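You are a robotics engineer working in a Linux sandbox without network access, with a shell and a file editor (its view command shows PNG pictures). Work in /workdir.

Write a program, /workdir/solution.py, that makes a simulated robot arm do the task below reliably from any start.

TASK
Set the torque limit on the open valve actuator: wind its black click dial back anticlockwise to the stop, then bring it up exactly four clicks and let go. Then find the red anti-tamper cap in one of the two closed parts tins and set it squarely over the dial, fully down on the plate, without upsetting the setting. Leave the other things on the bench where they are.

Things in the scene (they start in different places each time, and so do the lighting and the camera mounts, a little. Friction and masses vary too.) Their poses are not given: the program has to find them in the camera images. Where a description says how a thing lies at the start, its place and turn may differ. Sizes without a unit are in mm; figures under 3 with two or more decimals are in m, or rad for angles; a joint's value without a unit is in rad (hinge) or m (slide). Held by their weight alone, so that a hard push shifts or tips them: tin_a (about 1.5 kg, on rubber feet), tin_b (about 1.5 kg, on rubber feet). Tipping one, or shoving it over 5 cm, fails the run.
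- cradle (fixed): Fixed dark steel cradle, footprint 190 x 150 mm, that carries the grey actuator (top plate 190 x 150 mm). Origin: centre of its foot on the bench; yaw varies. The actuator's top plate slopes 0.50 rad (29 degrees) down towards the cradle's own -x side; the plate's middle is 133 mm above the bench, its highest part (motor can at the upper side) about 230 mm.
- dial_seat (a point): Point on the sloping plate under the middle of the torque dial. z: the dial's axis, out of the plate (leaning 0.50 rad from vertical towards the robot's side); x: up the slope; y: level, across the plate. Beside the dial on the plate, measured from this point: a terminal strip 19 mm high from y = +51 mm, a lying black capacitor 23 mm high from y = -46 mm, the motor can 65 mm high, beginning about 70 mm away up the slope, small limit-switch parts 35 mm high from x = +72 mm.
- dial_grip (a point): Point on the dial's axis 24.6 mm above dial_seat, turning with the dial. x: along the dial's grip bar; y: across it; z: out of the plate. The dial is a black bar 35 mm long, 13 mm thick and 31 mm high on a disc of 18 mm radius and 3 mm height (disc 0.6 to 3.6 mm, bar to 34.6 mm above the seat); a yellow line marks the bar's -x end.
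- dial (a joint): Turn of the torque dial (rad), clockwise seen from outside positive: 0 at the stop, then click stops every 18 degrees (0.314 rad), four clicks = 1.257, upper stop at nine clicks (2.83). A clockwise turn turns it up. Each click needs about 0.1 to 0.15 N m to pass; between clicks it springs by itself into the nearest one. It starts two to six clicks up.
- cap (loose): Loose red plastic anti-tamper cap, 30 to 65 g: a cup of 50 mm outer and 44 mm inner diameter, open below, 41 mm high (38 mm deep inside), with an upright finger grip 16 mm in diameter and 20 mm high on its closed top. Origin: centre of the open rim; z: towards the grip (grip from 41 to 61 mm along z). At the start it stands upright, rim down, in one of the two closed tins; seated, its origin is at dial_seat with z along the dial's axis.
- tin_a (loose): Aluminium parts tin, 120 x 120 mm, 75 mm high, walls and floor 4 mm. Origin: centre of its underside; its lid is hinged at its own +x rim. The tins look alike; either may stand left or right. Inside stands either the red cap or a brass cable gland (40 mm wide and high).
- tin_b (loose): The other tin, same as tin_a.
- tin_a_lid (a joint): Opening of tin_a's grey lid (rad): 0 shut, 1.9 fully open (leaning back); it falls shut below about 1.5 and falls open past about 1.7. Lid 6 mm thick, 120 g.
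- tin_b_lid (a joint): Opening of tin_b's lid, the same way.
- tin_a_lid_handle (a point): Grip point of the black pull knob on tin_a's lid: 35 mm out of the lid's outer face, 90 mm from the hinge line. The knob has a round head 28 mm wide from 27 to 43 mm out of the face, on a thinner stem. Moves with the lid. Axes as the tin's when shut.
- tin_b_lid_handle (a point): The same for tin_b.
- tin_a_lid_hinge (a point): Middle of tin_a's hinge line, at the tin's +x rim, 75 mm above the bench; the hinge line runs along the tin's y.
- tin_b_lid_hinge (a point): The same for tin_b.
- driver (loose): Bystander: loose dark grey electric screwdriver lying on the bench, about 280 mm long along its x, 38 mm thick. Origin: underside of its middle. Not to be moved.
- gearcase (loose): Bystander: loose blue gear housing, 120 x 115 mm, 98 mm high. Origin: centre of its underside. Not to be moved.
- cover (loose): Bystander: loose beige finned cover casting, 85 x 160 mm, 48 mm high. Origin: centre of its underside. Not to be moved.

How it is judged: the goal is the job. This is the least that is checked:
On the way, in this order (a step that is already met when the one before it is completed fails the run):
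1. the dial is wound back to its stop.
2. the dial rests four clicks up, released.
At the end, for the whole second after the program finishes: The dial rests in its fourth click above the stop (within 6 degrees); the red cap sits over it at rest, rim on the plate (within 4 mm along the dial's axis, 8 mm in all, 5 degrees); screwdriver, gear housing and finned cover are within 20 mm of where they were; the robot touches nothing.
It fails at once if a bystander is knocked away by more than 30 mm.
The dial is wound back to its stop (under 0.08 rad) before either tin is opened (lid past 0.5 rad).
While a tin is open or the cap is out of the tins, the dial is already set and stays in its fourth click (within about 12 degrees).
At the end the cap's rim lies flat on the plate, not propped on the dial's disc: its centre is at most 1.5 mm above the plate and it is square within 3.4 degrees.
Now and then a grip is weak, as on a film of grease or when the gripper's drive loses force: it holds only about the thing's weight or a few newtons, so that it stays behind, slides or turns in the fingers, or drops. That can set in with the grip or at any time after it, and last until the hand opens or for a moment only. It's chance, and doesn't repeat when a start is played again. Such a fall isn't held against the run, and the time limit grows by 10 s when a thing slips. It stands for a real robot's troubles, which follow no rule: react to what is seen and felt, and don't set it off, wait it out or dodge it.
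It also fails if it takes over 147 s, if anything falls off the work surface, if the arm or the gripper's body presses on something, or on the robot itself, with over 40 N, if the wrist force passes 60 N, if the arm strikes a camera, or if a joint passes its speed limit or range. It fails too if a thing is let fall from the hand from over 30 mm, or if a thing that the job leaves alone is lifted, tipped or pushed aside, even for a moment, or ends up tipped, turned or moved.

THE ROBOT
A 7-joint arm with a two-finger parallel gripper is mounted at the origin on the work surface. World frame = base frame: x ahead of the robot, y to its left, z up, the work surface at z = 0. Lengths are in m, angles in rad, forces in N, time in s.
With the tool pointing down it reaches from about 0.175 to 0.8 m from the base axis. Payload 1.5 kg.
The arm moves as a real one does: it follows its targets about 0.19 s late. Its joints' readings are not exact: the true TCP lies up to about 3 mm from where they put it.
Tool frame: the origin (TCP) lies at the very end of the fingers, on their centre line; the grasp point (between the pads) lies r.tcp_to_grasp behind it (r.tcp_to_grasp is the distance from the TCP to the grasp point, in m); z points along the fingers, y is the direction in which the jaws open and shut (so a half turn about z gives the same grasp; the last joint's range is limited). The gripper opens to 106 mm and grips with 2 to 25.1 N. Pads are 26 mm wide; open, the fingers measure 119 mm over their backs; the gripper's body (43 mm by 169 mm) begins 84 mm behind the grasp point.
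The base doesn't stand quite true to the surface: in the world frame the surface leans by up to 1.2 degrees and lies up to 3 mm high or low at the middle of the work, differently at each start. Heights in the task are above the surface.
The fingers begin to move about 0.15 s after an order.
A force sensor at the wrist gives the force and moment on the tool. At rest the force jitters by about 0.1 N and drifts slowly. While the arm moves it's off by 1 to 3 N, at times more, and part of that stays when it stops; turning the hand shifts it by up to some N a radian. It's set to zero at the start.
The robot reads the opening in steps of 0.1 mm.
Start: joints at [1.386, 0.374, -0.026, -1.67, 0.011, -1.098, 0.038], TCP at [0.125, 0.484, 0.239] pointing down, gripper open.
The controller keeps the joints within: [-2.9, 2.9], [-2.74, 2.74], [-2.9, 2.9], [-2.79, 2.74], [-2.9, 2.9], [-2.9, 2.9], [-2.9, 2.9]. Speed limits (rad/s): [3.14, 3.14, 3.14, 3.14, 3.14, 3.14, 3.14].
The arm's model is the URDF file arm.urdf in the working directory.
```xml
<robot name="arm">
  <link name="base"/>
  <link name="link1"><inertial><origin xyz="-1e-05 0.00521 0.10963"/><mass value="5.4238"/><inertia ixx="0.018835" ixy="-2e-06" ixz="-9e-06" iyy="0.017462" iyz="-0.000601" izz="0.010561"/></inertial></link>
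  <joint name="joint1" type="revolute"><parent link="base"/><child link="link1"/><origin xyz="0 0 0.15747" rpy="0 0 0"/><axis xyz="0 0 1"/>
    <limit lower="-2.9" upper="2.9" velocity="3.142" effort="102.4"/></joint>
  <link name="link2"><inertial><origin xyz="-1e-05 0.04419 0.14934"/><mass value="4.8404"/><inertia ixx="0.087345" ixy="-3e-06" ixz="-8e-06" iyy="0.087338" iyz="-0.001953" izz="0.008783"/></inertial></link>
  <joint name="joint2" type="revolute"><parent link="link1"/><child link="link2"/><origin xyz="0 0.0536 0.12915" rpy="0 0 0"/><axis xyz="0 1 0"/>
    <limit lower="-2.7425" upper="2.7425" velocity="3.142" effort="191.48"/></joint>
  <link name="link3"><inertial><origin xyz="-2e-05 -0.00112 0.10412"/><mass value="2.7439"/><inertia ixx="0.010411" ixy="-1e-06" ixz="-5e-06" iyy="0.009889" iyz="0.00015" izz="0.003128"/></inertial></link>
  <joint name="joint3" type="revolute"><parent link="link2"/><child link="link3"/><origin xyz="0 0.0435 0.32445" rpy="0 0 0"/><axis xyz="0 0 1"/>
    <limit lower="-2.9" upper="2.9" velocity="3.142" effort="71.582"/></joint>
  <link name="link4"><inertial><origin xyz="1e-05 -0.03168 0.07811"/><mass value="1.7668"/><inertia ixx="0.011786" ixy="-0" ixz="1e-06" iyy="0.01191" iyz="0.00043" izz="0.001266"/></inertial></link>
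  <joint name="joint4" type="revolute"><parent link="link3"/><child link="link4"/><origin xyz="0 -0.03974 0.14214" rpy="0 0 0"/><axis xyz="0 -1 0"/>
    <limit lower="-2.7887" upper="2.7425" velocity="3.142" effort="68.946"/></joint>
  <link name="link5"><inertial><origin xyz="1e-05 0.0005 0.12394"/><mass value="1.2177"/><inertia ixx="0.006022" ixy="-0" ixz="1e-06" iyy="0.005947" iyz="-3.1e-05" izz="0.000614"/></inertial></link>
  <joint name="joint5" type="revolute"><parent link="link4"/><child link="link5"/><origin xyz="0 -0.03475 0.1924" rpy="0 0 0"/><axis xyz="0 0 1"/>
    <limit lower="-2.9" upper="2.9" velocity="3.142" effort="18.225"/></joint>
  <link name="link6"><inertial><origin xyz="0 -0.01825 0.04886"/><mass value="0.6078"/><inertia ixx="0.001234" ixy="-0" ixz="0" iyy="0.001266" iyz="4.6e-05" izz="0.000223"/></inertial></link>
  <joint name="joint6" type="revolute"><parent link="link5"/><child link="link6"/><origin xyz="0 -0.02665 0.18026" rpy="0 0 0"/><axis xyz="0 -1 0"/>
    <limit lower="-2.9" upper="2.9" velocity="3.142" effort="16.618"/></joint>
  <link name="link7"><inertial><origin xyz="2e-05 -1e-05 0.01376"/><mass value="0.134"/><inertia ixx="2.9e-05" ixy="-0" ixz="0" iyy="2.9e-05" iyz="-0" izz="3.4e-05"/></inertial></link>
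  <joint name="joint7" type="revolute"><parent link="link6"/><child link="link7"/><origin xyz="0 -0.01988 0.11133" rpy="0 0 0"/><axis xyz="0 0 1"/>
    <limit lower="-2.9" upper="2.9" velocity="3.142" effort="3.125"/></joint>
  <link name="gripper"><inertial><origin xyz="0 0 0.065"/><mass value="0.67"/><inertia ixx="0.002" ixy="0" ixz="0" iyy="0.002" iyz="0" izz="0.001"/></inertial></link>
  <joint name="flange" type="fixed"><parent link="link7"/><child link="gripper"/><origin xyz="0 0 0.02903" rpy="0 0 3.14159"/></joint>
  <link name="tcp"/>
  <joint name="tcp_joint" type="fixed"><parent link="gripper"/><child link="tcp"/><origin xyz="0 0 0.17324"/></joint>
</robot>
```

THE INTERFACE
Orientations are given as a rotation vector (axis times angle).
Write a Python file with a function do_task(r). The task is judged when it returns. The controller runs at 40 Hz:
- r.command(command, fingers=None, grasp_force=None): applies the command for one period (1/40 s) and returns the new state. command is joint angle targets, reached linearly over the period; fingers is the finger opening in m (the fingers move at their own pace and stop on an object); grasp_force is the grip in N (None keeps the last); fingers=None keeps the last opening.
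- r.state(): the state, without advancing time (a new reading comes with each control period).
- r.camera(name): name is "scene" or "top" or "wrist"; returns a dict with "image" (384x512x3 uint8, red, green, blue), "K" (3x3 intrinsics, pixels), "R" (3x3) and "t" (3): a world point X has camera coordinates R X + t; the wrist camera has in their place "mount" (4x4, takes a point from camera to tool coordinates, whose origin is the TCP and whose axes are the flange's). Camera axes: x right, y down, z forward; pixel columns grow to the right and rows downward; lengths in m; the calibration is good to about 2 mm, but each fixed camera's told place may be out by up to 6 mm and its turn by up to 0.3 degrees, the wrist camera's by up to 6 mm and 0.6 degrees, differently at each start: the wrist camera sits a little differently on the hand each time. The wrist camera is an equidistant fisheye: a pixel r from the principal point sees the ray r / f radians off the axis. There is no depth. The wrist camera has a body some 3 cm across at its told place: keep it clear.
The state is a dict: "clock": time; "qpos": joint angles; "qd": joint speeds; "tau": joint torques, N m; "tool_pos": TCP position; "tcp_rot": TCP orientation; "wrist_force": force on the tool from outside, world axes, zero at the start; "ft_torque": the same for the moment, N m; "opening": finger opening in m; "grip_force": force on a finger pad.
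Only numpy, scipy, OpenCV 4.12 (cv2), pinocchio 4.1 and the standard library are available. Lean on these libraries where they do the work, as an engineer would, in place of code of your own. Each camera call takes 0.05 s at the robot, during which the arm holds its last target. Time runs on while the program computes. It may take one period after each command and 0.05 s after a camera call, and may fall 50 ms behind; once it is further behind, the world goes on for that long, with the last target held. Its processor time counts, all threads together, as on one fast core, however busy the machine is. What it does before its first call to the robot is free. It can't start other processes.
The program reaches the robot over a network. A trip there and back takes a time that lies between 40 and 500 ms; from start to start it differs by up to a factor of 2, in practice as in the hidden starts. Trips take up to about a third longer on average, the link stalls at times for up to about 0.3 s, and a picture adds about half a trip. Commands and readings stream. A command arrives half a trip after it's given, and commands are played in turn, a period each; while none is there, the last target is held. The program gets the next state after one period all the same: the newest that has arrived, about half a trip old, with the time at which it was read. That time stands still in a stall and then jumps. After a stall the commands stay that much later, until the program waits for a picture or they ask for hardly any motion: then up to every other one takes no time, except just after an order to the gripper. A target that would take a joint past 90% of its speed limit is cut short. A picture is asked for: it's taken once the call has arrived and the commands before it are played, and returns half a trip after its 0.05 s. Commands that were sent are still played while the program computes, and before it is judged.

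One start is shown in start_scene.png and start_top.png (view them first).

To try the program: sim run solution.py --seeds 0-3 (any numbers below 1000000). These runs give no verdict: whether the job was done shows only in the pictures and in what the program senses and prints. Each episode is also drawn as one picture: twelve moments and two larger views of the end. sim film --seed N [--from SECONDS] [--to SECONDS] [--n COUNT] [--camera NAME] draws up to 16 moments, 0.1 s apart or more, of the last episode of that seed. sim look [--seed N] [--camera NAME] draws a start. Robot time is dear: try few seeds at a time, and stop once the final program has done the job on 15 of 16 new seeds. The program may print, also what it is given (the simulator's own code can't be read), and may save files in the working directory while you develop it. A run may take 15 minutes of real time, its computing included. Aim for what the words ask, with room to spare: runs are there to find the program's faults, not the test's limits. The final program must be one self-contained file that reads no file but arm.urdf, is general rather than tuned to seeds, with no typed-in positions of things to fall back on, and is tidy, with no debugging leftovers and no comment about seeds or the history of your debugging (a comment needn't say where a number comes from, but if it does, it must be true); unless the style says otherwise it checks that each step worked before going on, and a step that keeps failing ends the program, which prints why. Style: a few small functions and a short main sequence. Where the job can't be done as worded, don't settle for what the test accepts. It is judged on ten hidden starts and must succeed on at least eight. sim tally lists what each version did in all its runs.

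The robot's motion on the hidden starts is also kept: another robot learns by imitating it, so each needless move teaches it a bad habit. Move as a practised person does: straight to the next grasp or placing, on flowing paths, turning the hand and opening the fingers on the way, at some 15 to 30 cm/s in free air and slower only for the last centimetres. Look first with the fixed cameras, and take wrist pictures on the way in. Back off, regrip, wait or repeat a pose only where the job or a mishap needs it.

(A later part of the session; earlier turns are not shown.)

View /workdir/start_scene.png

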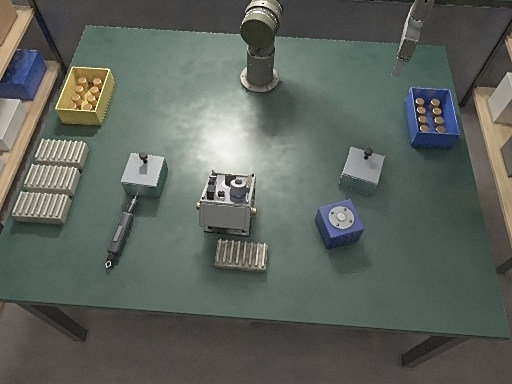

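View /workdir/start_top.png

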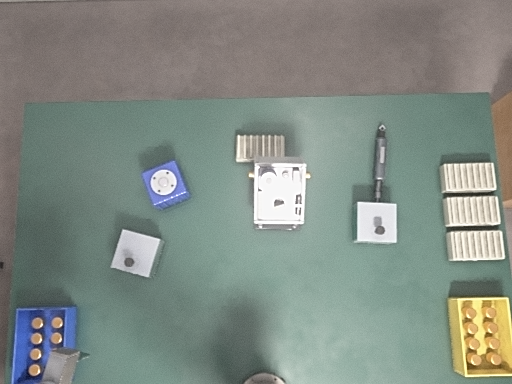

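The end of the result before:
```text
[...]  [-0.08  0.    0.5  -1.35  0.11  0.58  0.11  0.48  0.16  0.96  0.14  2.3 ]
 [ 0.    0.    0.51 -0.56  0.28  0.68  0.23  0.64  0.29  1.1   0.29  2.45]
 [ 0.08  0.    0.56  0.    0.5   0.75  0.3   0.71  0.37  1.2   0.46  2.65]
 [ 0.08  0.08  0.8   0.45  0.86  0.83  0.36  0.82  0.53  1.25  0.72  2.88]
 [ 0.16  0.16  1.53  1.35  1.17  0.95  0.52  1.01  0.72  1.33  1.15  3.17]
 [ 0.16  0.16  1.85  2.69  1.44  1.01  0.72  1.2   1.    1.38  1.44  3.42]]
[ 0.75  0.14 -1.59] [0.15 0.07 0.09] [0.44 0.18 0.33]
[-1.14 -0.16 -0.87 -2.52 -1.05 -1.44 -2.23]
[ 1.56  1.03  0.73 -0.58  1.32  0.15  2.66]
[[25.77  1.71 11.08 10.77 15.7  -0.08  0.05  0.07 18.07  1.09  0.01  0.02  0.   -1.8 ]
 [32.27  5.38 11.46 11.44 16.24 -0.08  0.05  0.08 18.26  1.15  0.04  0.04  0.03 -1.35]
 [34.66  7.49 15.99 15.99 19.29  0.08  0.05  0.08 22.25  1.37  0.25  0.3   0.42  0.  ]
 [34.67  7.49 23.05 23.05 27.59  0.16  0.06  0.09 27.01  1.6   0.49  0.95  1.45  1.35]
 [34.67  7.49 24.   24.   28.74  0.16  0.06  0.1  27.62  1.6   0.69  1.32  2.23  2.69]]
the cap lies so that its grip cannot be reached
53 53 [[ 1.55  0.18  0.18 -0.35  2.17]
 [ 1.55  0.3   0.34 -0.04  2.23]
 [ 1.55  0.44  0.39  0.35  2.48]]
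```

```bash
cd /workdir && sim run solution.py --seeds 204-209
```

```text
seed 204: ran (48.38 s, 0.69 s of it while the program computed)
  peaks (forces smoothed over 0.04 s; joint_speed as a share of its limit): {'wrist_N': 13.7, 'joint_speed': 0.35}
  printed:
    Done: the dial is at four clicks and the cap is seated.
seed 205: ran (53.19 s, 0.99 s of it while the program computed)
  peaks (forces smoothed over 0.04 s; joint_speed as a share of its limit): {'wrist_N': 19.6, 'joint_speed': 0.49}
  printed:
    Done: the dial is at four clicks and the cap is seated.
seed 206: ran (45.18 s, 0.78 s of it while the program computed)
  peaks (forces smoothed over 0.04 s; joint_speed as a share of its limit): {'wrist_N': 18.96, 'joint_speed': 0.36}
  printed:
    Done: the dial is at four clicks and the cap is seated.
seed 207: ran (49.31 s, 0.73 s of it while the program computed)
  peaks (forces smoothed over 0.04 s; joint_speed as a share of its limit): {'wrist_N': 15.5, 'joint_speed': 0.4}
  printed:
    Done: the dial is at four clicks and the cap is seated.
seed 208: ran (48.18 s, 0.78 s of it while the program computed)
  peaks (forces smoothed over 0.04 s; joint_speed as a share of its limit): {'wrist_N': 15.04, 'joint_speed': 0.37}
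  printed:
    Done: the dial is at four clicks and the cap is seated.
seed 209: ran (49.96 s, 0.76 s of it while the program computed)
  peaks (forces smoothed over 0.04 s; joint_speed as a share of its limit): {'wrist_N': 14.08, 'joint_speed': 0.37}
  printed:
    Done: the dial is at four clicks and the cap is seated.
seed 204 drawn, picture: /workdir/pics/film_51_204.png
seed 205 drawn, picture: /workdir/pics/film_51_205.png
seed 206 drawn, picture: /workdir/pics/film_51_206.png
seed 207 drawn, picture: /workdir/pics/film_51_207.png
seed 208 drawn, picture: /workdir/pics/film_51_208.png
seed 209 drawn, picture: /workdir/pics/film_51_209.png
6 run
```

View /workdir/pics/film_51_205.png

```bash
cd /workdir && python3 -c "
import cv2,numpy as np
ims=[cv2.resize(cv2.imread(f'pics/film_51_{s}.png')[675:],None,fx=.75,fy=.75,interpolation=cv2.INTER_AREA) for s in range(204,210)]
cv2.imwrite('m.png',np.vstack([np.hstack(ims[i:i+2]) for i in (0,2,4)]))"; sim tally | tail -3
```

View /workdir/m.png

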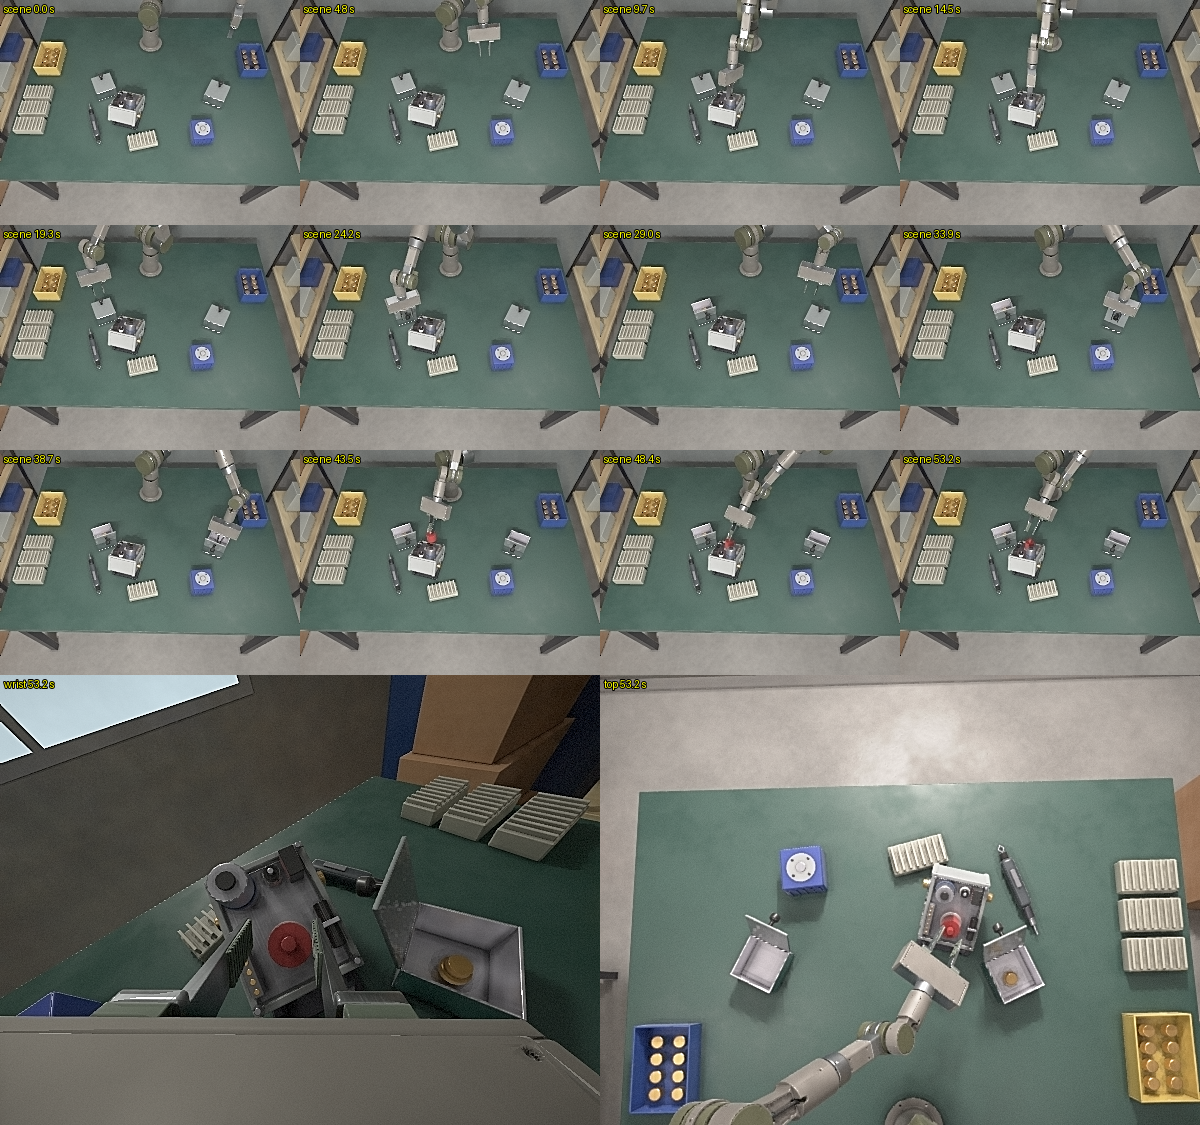

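```text
version 14, try.py: 2 runs, on seeds 5,7; peak wrist force 21 N, highest fall 140 mm, largest shift of a thing to be left alone 0 mm
version 15, solution.py: 4 runs, on seeds 200-203; peak wrist force 21 N, highest fall 0 mm, largest shift of a thing to be left alone 0 mm
version 16, solution.py as it stands: 6 runs, on seeds 204-209; peak wrist force 20 N, highest fall 0 mm, largest shift of a thing to be left alone 0 mm
```

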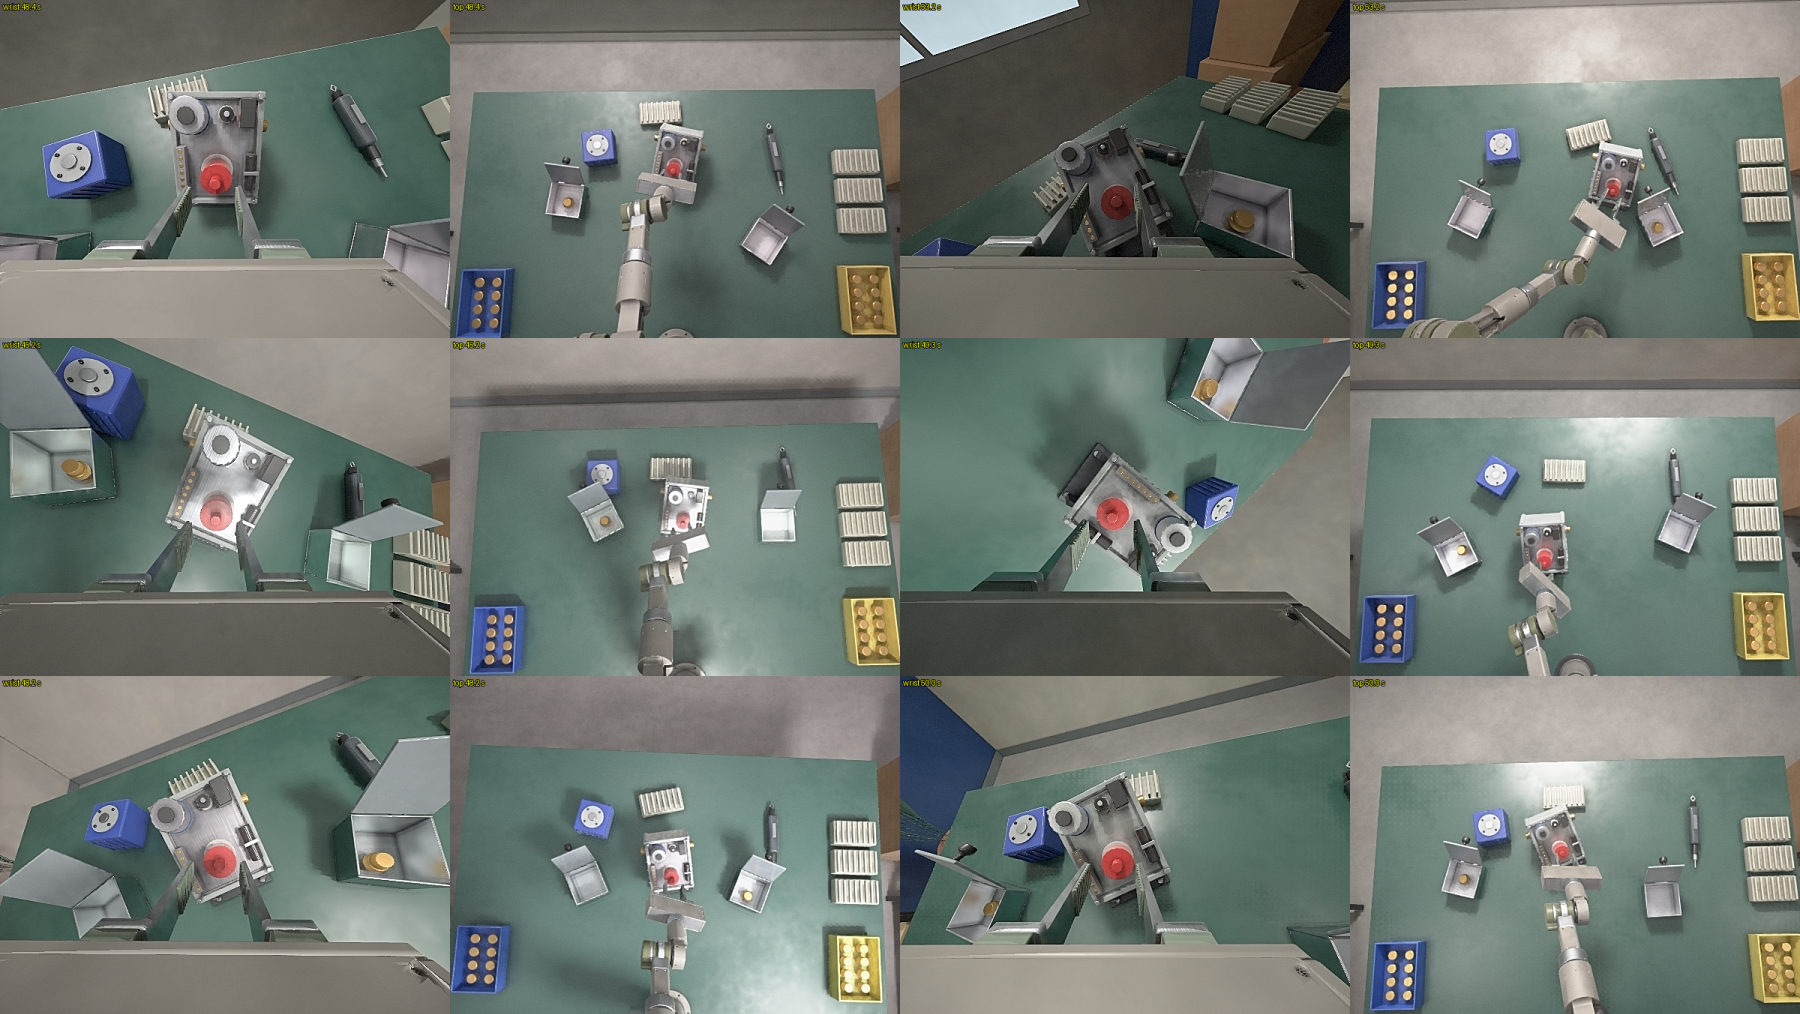

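```bash
cd /workdir && sim film --seed 205 --from 38 --to 53 --n 16 --camera wrist; sim run solution.py --seeds 210-214
```

```text
picture: /workdir/pics/part_1_205.png
seed 210: ran (35.48 s, 0.73 s of it while the program computed)
  peaks (forces smoothed over 0.04 s; joint_speed as a share of its limit): {'wrist_N': 17.69, 'joint_speed': 0.46}
  printed:
    Done: the dial is at four clicks and the cap is seated.
seed 211: ran (36.89 s, 0.78 s of it while the program computed)
  peaks (forces smoothed over 0.04 s; joint_speed as a share of its limit): {'wrist_N': 17.24, 'joint_speed': 0.36}
  printed:
    Done: the dial is at four clicks and the cap is seated.
seed 212: ran (34.78 s, 0.81 s of it while the program computed)
  peaks (forces smoothed over 0.04 s; joint_speed as a share of its limit): {'wrist_N': 22.27, 'joint_speed': 0.41}
  printed:
    Done: the dial is at four clicks and the cap is seated.
seed 213: ran (38.99 s, 0.72 s of it while the program computed)
  peaks (forces smoothed over 0.04 s; joint_speed as a share of its limit): {'wrist_N': 22.34, 'joint_speed': 0.45}
  printed:
    Done: the dial is at four clicks and the cap is seated.
seed 214: ran (34.01 s, 0.76 s of it while the program computed)
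  peaks (forces smoothed over 0.04 s; joint_speed as a share of its limit): {'wrist_N': 19.05, 'joint_speed': 0.42}
  printed:
    Done: the dial is at four clicks and the cap is seated.
seed 210 drawn, picture: /workdir/pics/film_56_210.png
seed 211 drawn, picture: /workdir/pics/film_56_211.png
seed 212 drawn, picture: /workdir/pics/film_56_212.png
seed 213 drawn, picture: /workdir/pics/film_56_213.png
seed 214 drawn, picture: /workdir/pics/film_56_214.png
5 run
```

View /workdir/pics/part_1_205.png

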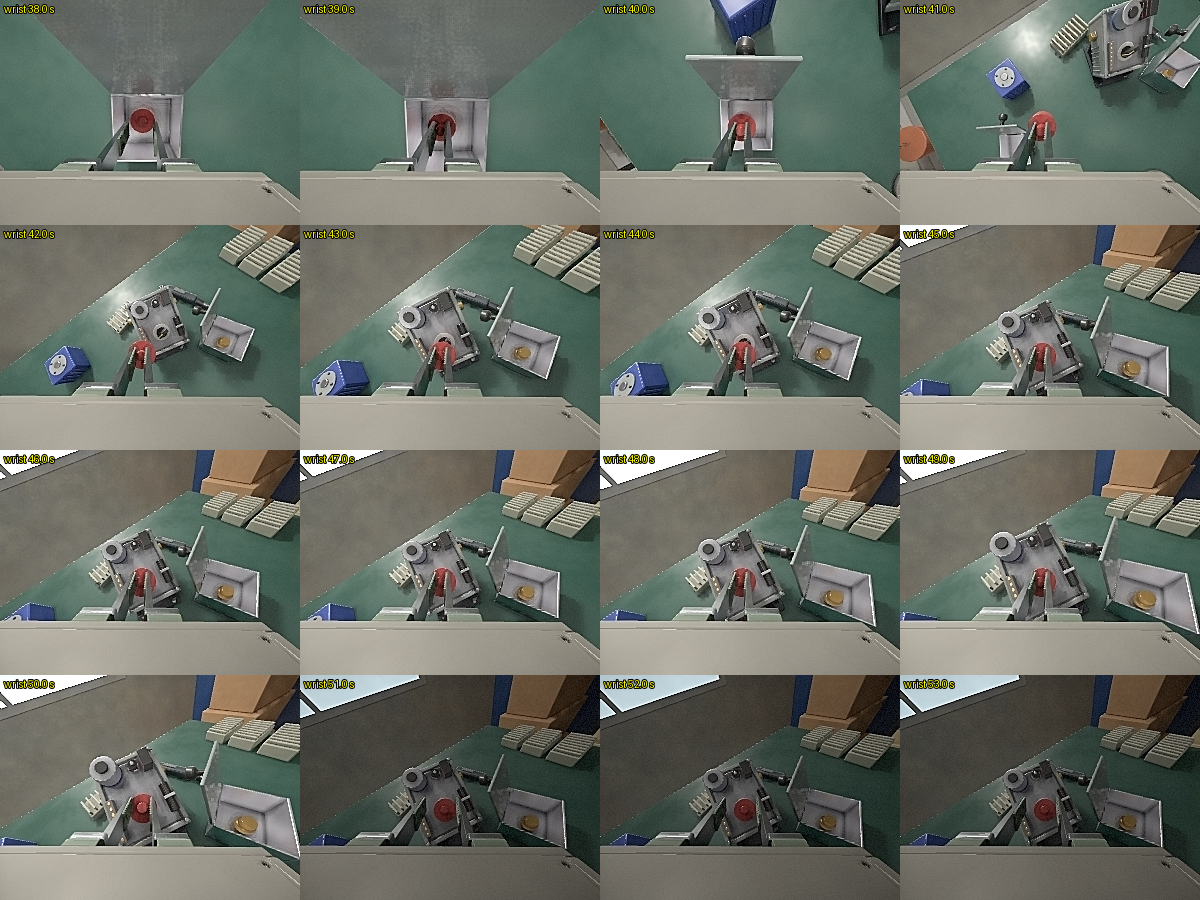

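```bash
cd /workdir && sim run solution.py --seeds 215-219; sim tally | tail -2; python3 -c "
import cv2,numpy as np,glob
ims=[cv2.resize(cv2.imread(glob.glob(f'pics/film_*_{s}.png')[0])[675:],None,fx=.72,fy=.72,interpolation=cv2.INTER_AREA) for s in range(210,220)]
cv2.imwrite('m.png',np.vstack([np.hstack(ims[i:i+2]) for i in range(0,10,2)]))"
```

View /workdir/m.png

```text
seed 215: ran (44.32 s, 0.8 s of it while the program computed)
  peaks (forces smoothed over 0.04 s; joint_speed as a share of its limit): {'wrist_N': 18.97, 'joint_speed': 0.39}
  printed:
    Done: the dial is at four clicks and the cap is seated.
seed 216: ran (48.55 s, 0.78 s of it while the program computed)
  peaks (forces smoothed over 0.04 s; joint_speed as a share of its limit): {'wrist_N': 14.94, 'joint_speed': 0.38}
  printed:
    Done: the dial is at four clicks and the cap is seated.
seed 217: ran (47.01 s, 0.92 s of it while the program computed)
  peaks (forces smoothed over 0.04 s; joint_speed as a share of its limit): {'wrist_N': 14.91, 'joint_speed': 0.5}
  printed:
    Done: the dial is at four clicks and the cap is seated.
seed 218: ran (45.79 s, 0.88 s of it while the program computed)
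  peaks (forces smoothed over 0.04 s; joint_speed as a share of its limit): {'wrist_N': 22.29, 'joint_speed': 0.37}
  printed:
    Done: the dial is at four clicks and the cap is seated.
seed 219: ran (47.22 s, 0.72 s of it while the program computed)
  peaks (forces smoothed over 0.04 s; joint_speed as a share of its limit): {'wrist_N': 14.91, 'joint_speed': 0.38}
  printed:
    Done: the dial is at four clicks and the cap is seated.
seed 215 drawn, picture: /workdir/pics/film_61_215.png
seed 216 drawn, picture: /workdir/pics/film_61_216.png
seed 217 drawn, picture: /workdir/pics/film_61_217.png
seed 218 drawn, picture: /workdir/pics/film_61_218.png
seed 219 drawn, picture: /workdir/pics/film_61_219.png
5 run
version 15, solution.py: 4 runs, on seeds 200-203; peak wrist force 21 N, highest fall 0 mm, largest shift of a thing to be left alone 0 mm
version 16, solution.py as it stands: 16 runs, on seeds 204-219; peak wrist force 22 N, highest fall 0 mm, largest shift of a thing to be left alone 0 mm
```

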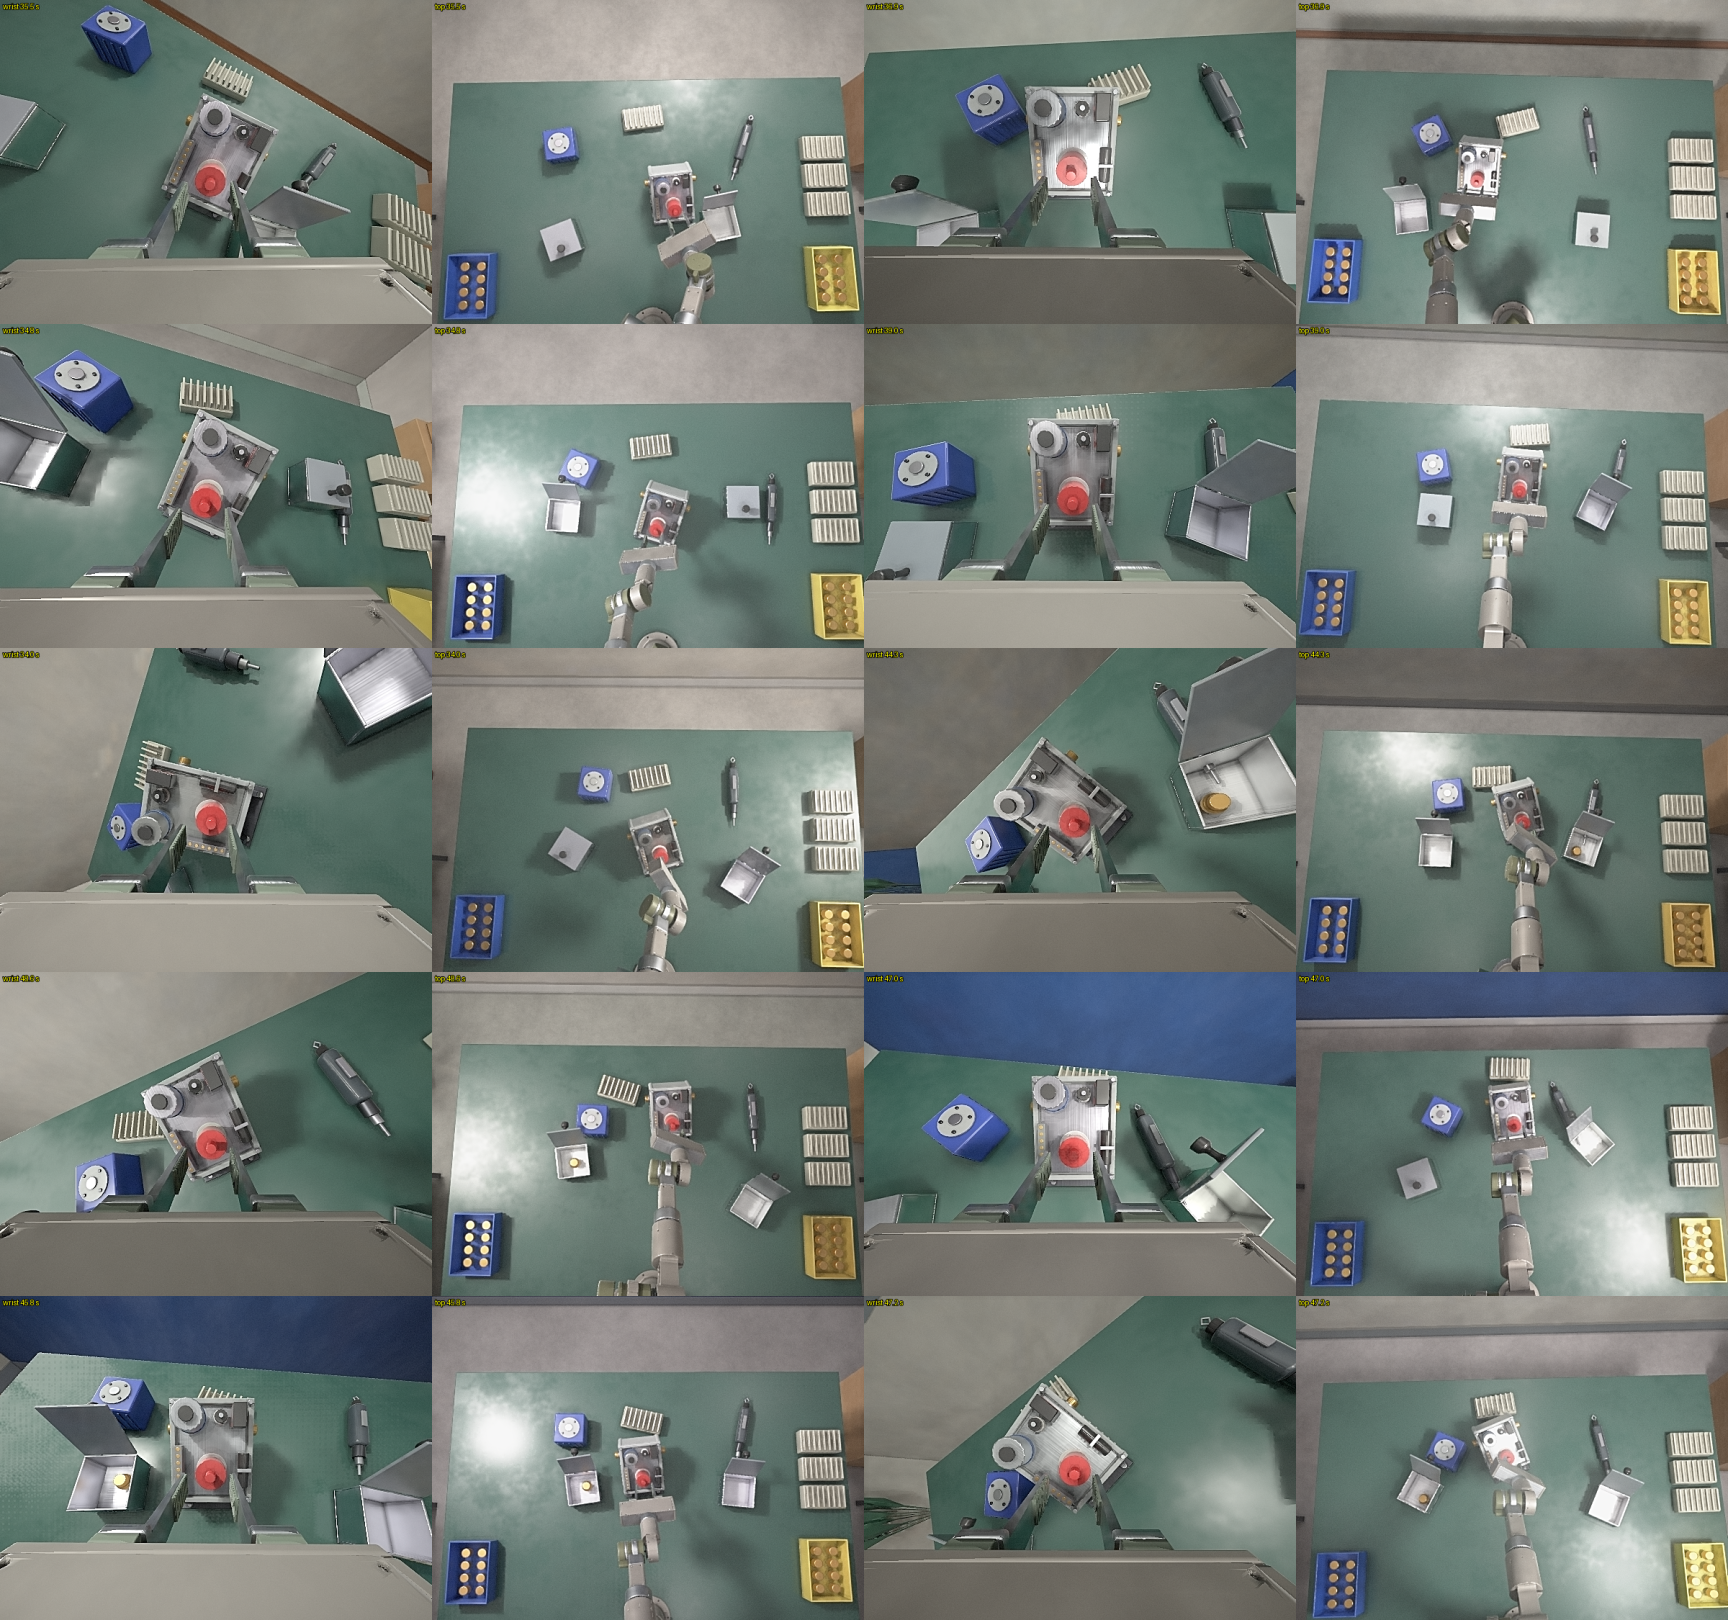

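```bash
cd /workdir && sim film --seed 217 --from 16 --to 46 --n 16 --camera wrist; grep -n -i -E "seed|debug|todo" solution.py; wc -l solution.py
```

```text
picture: /workdir/pics/part_2_217.png
823 solution.py
```

View /workdir/pics/part_2_217.png

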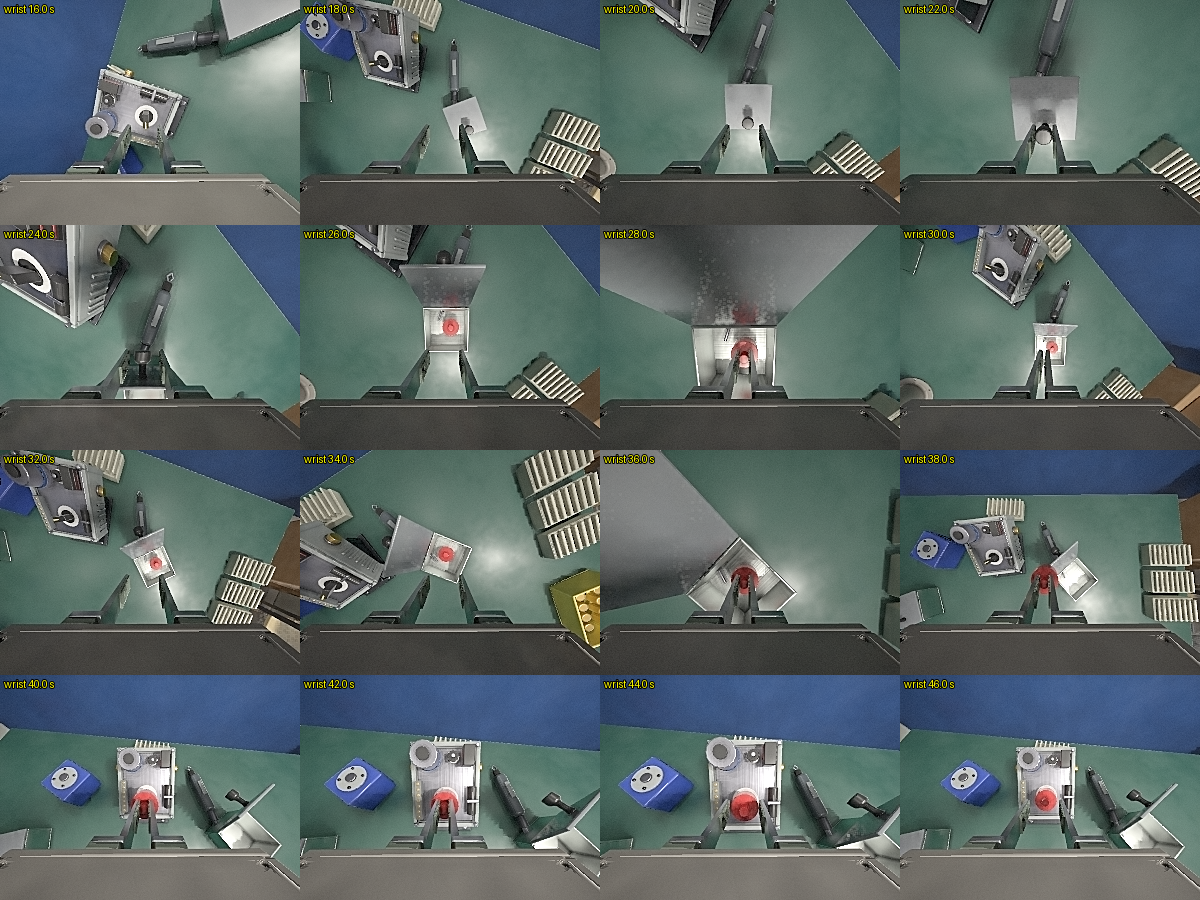

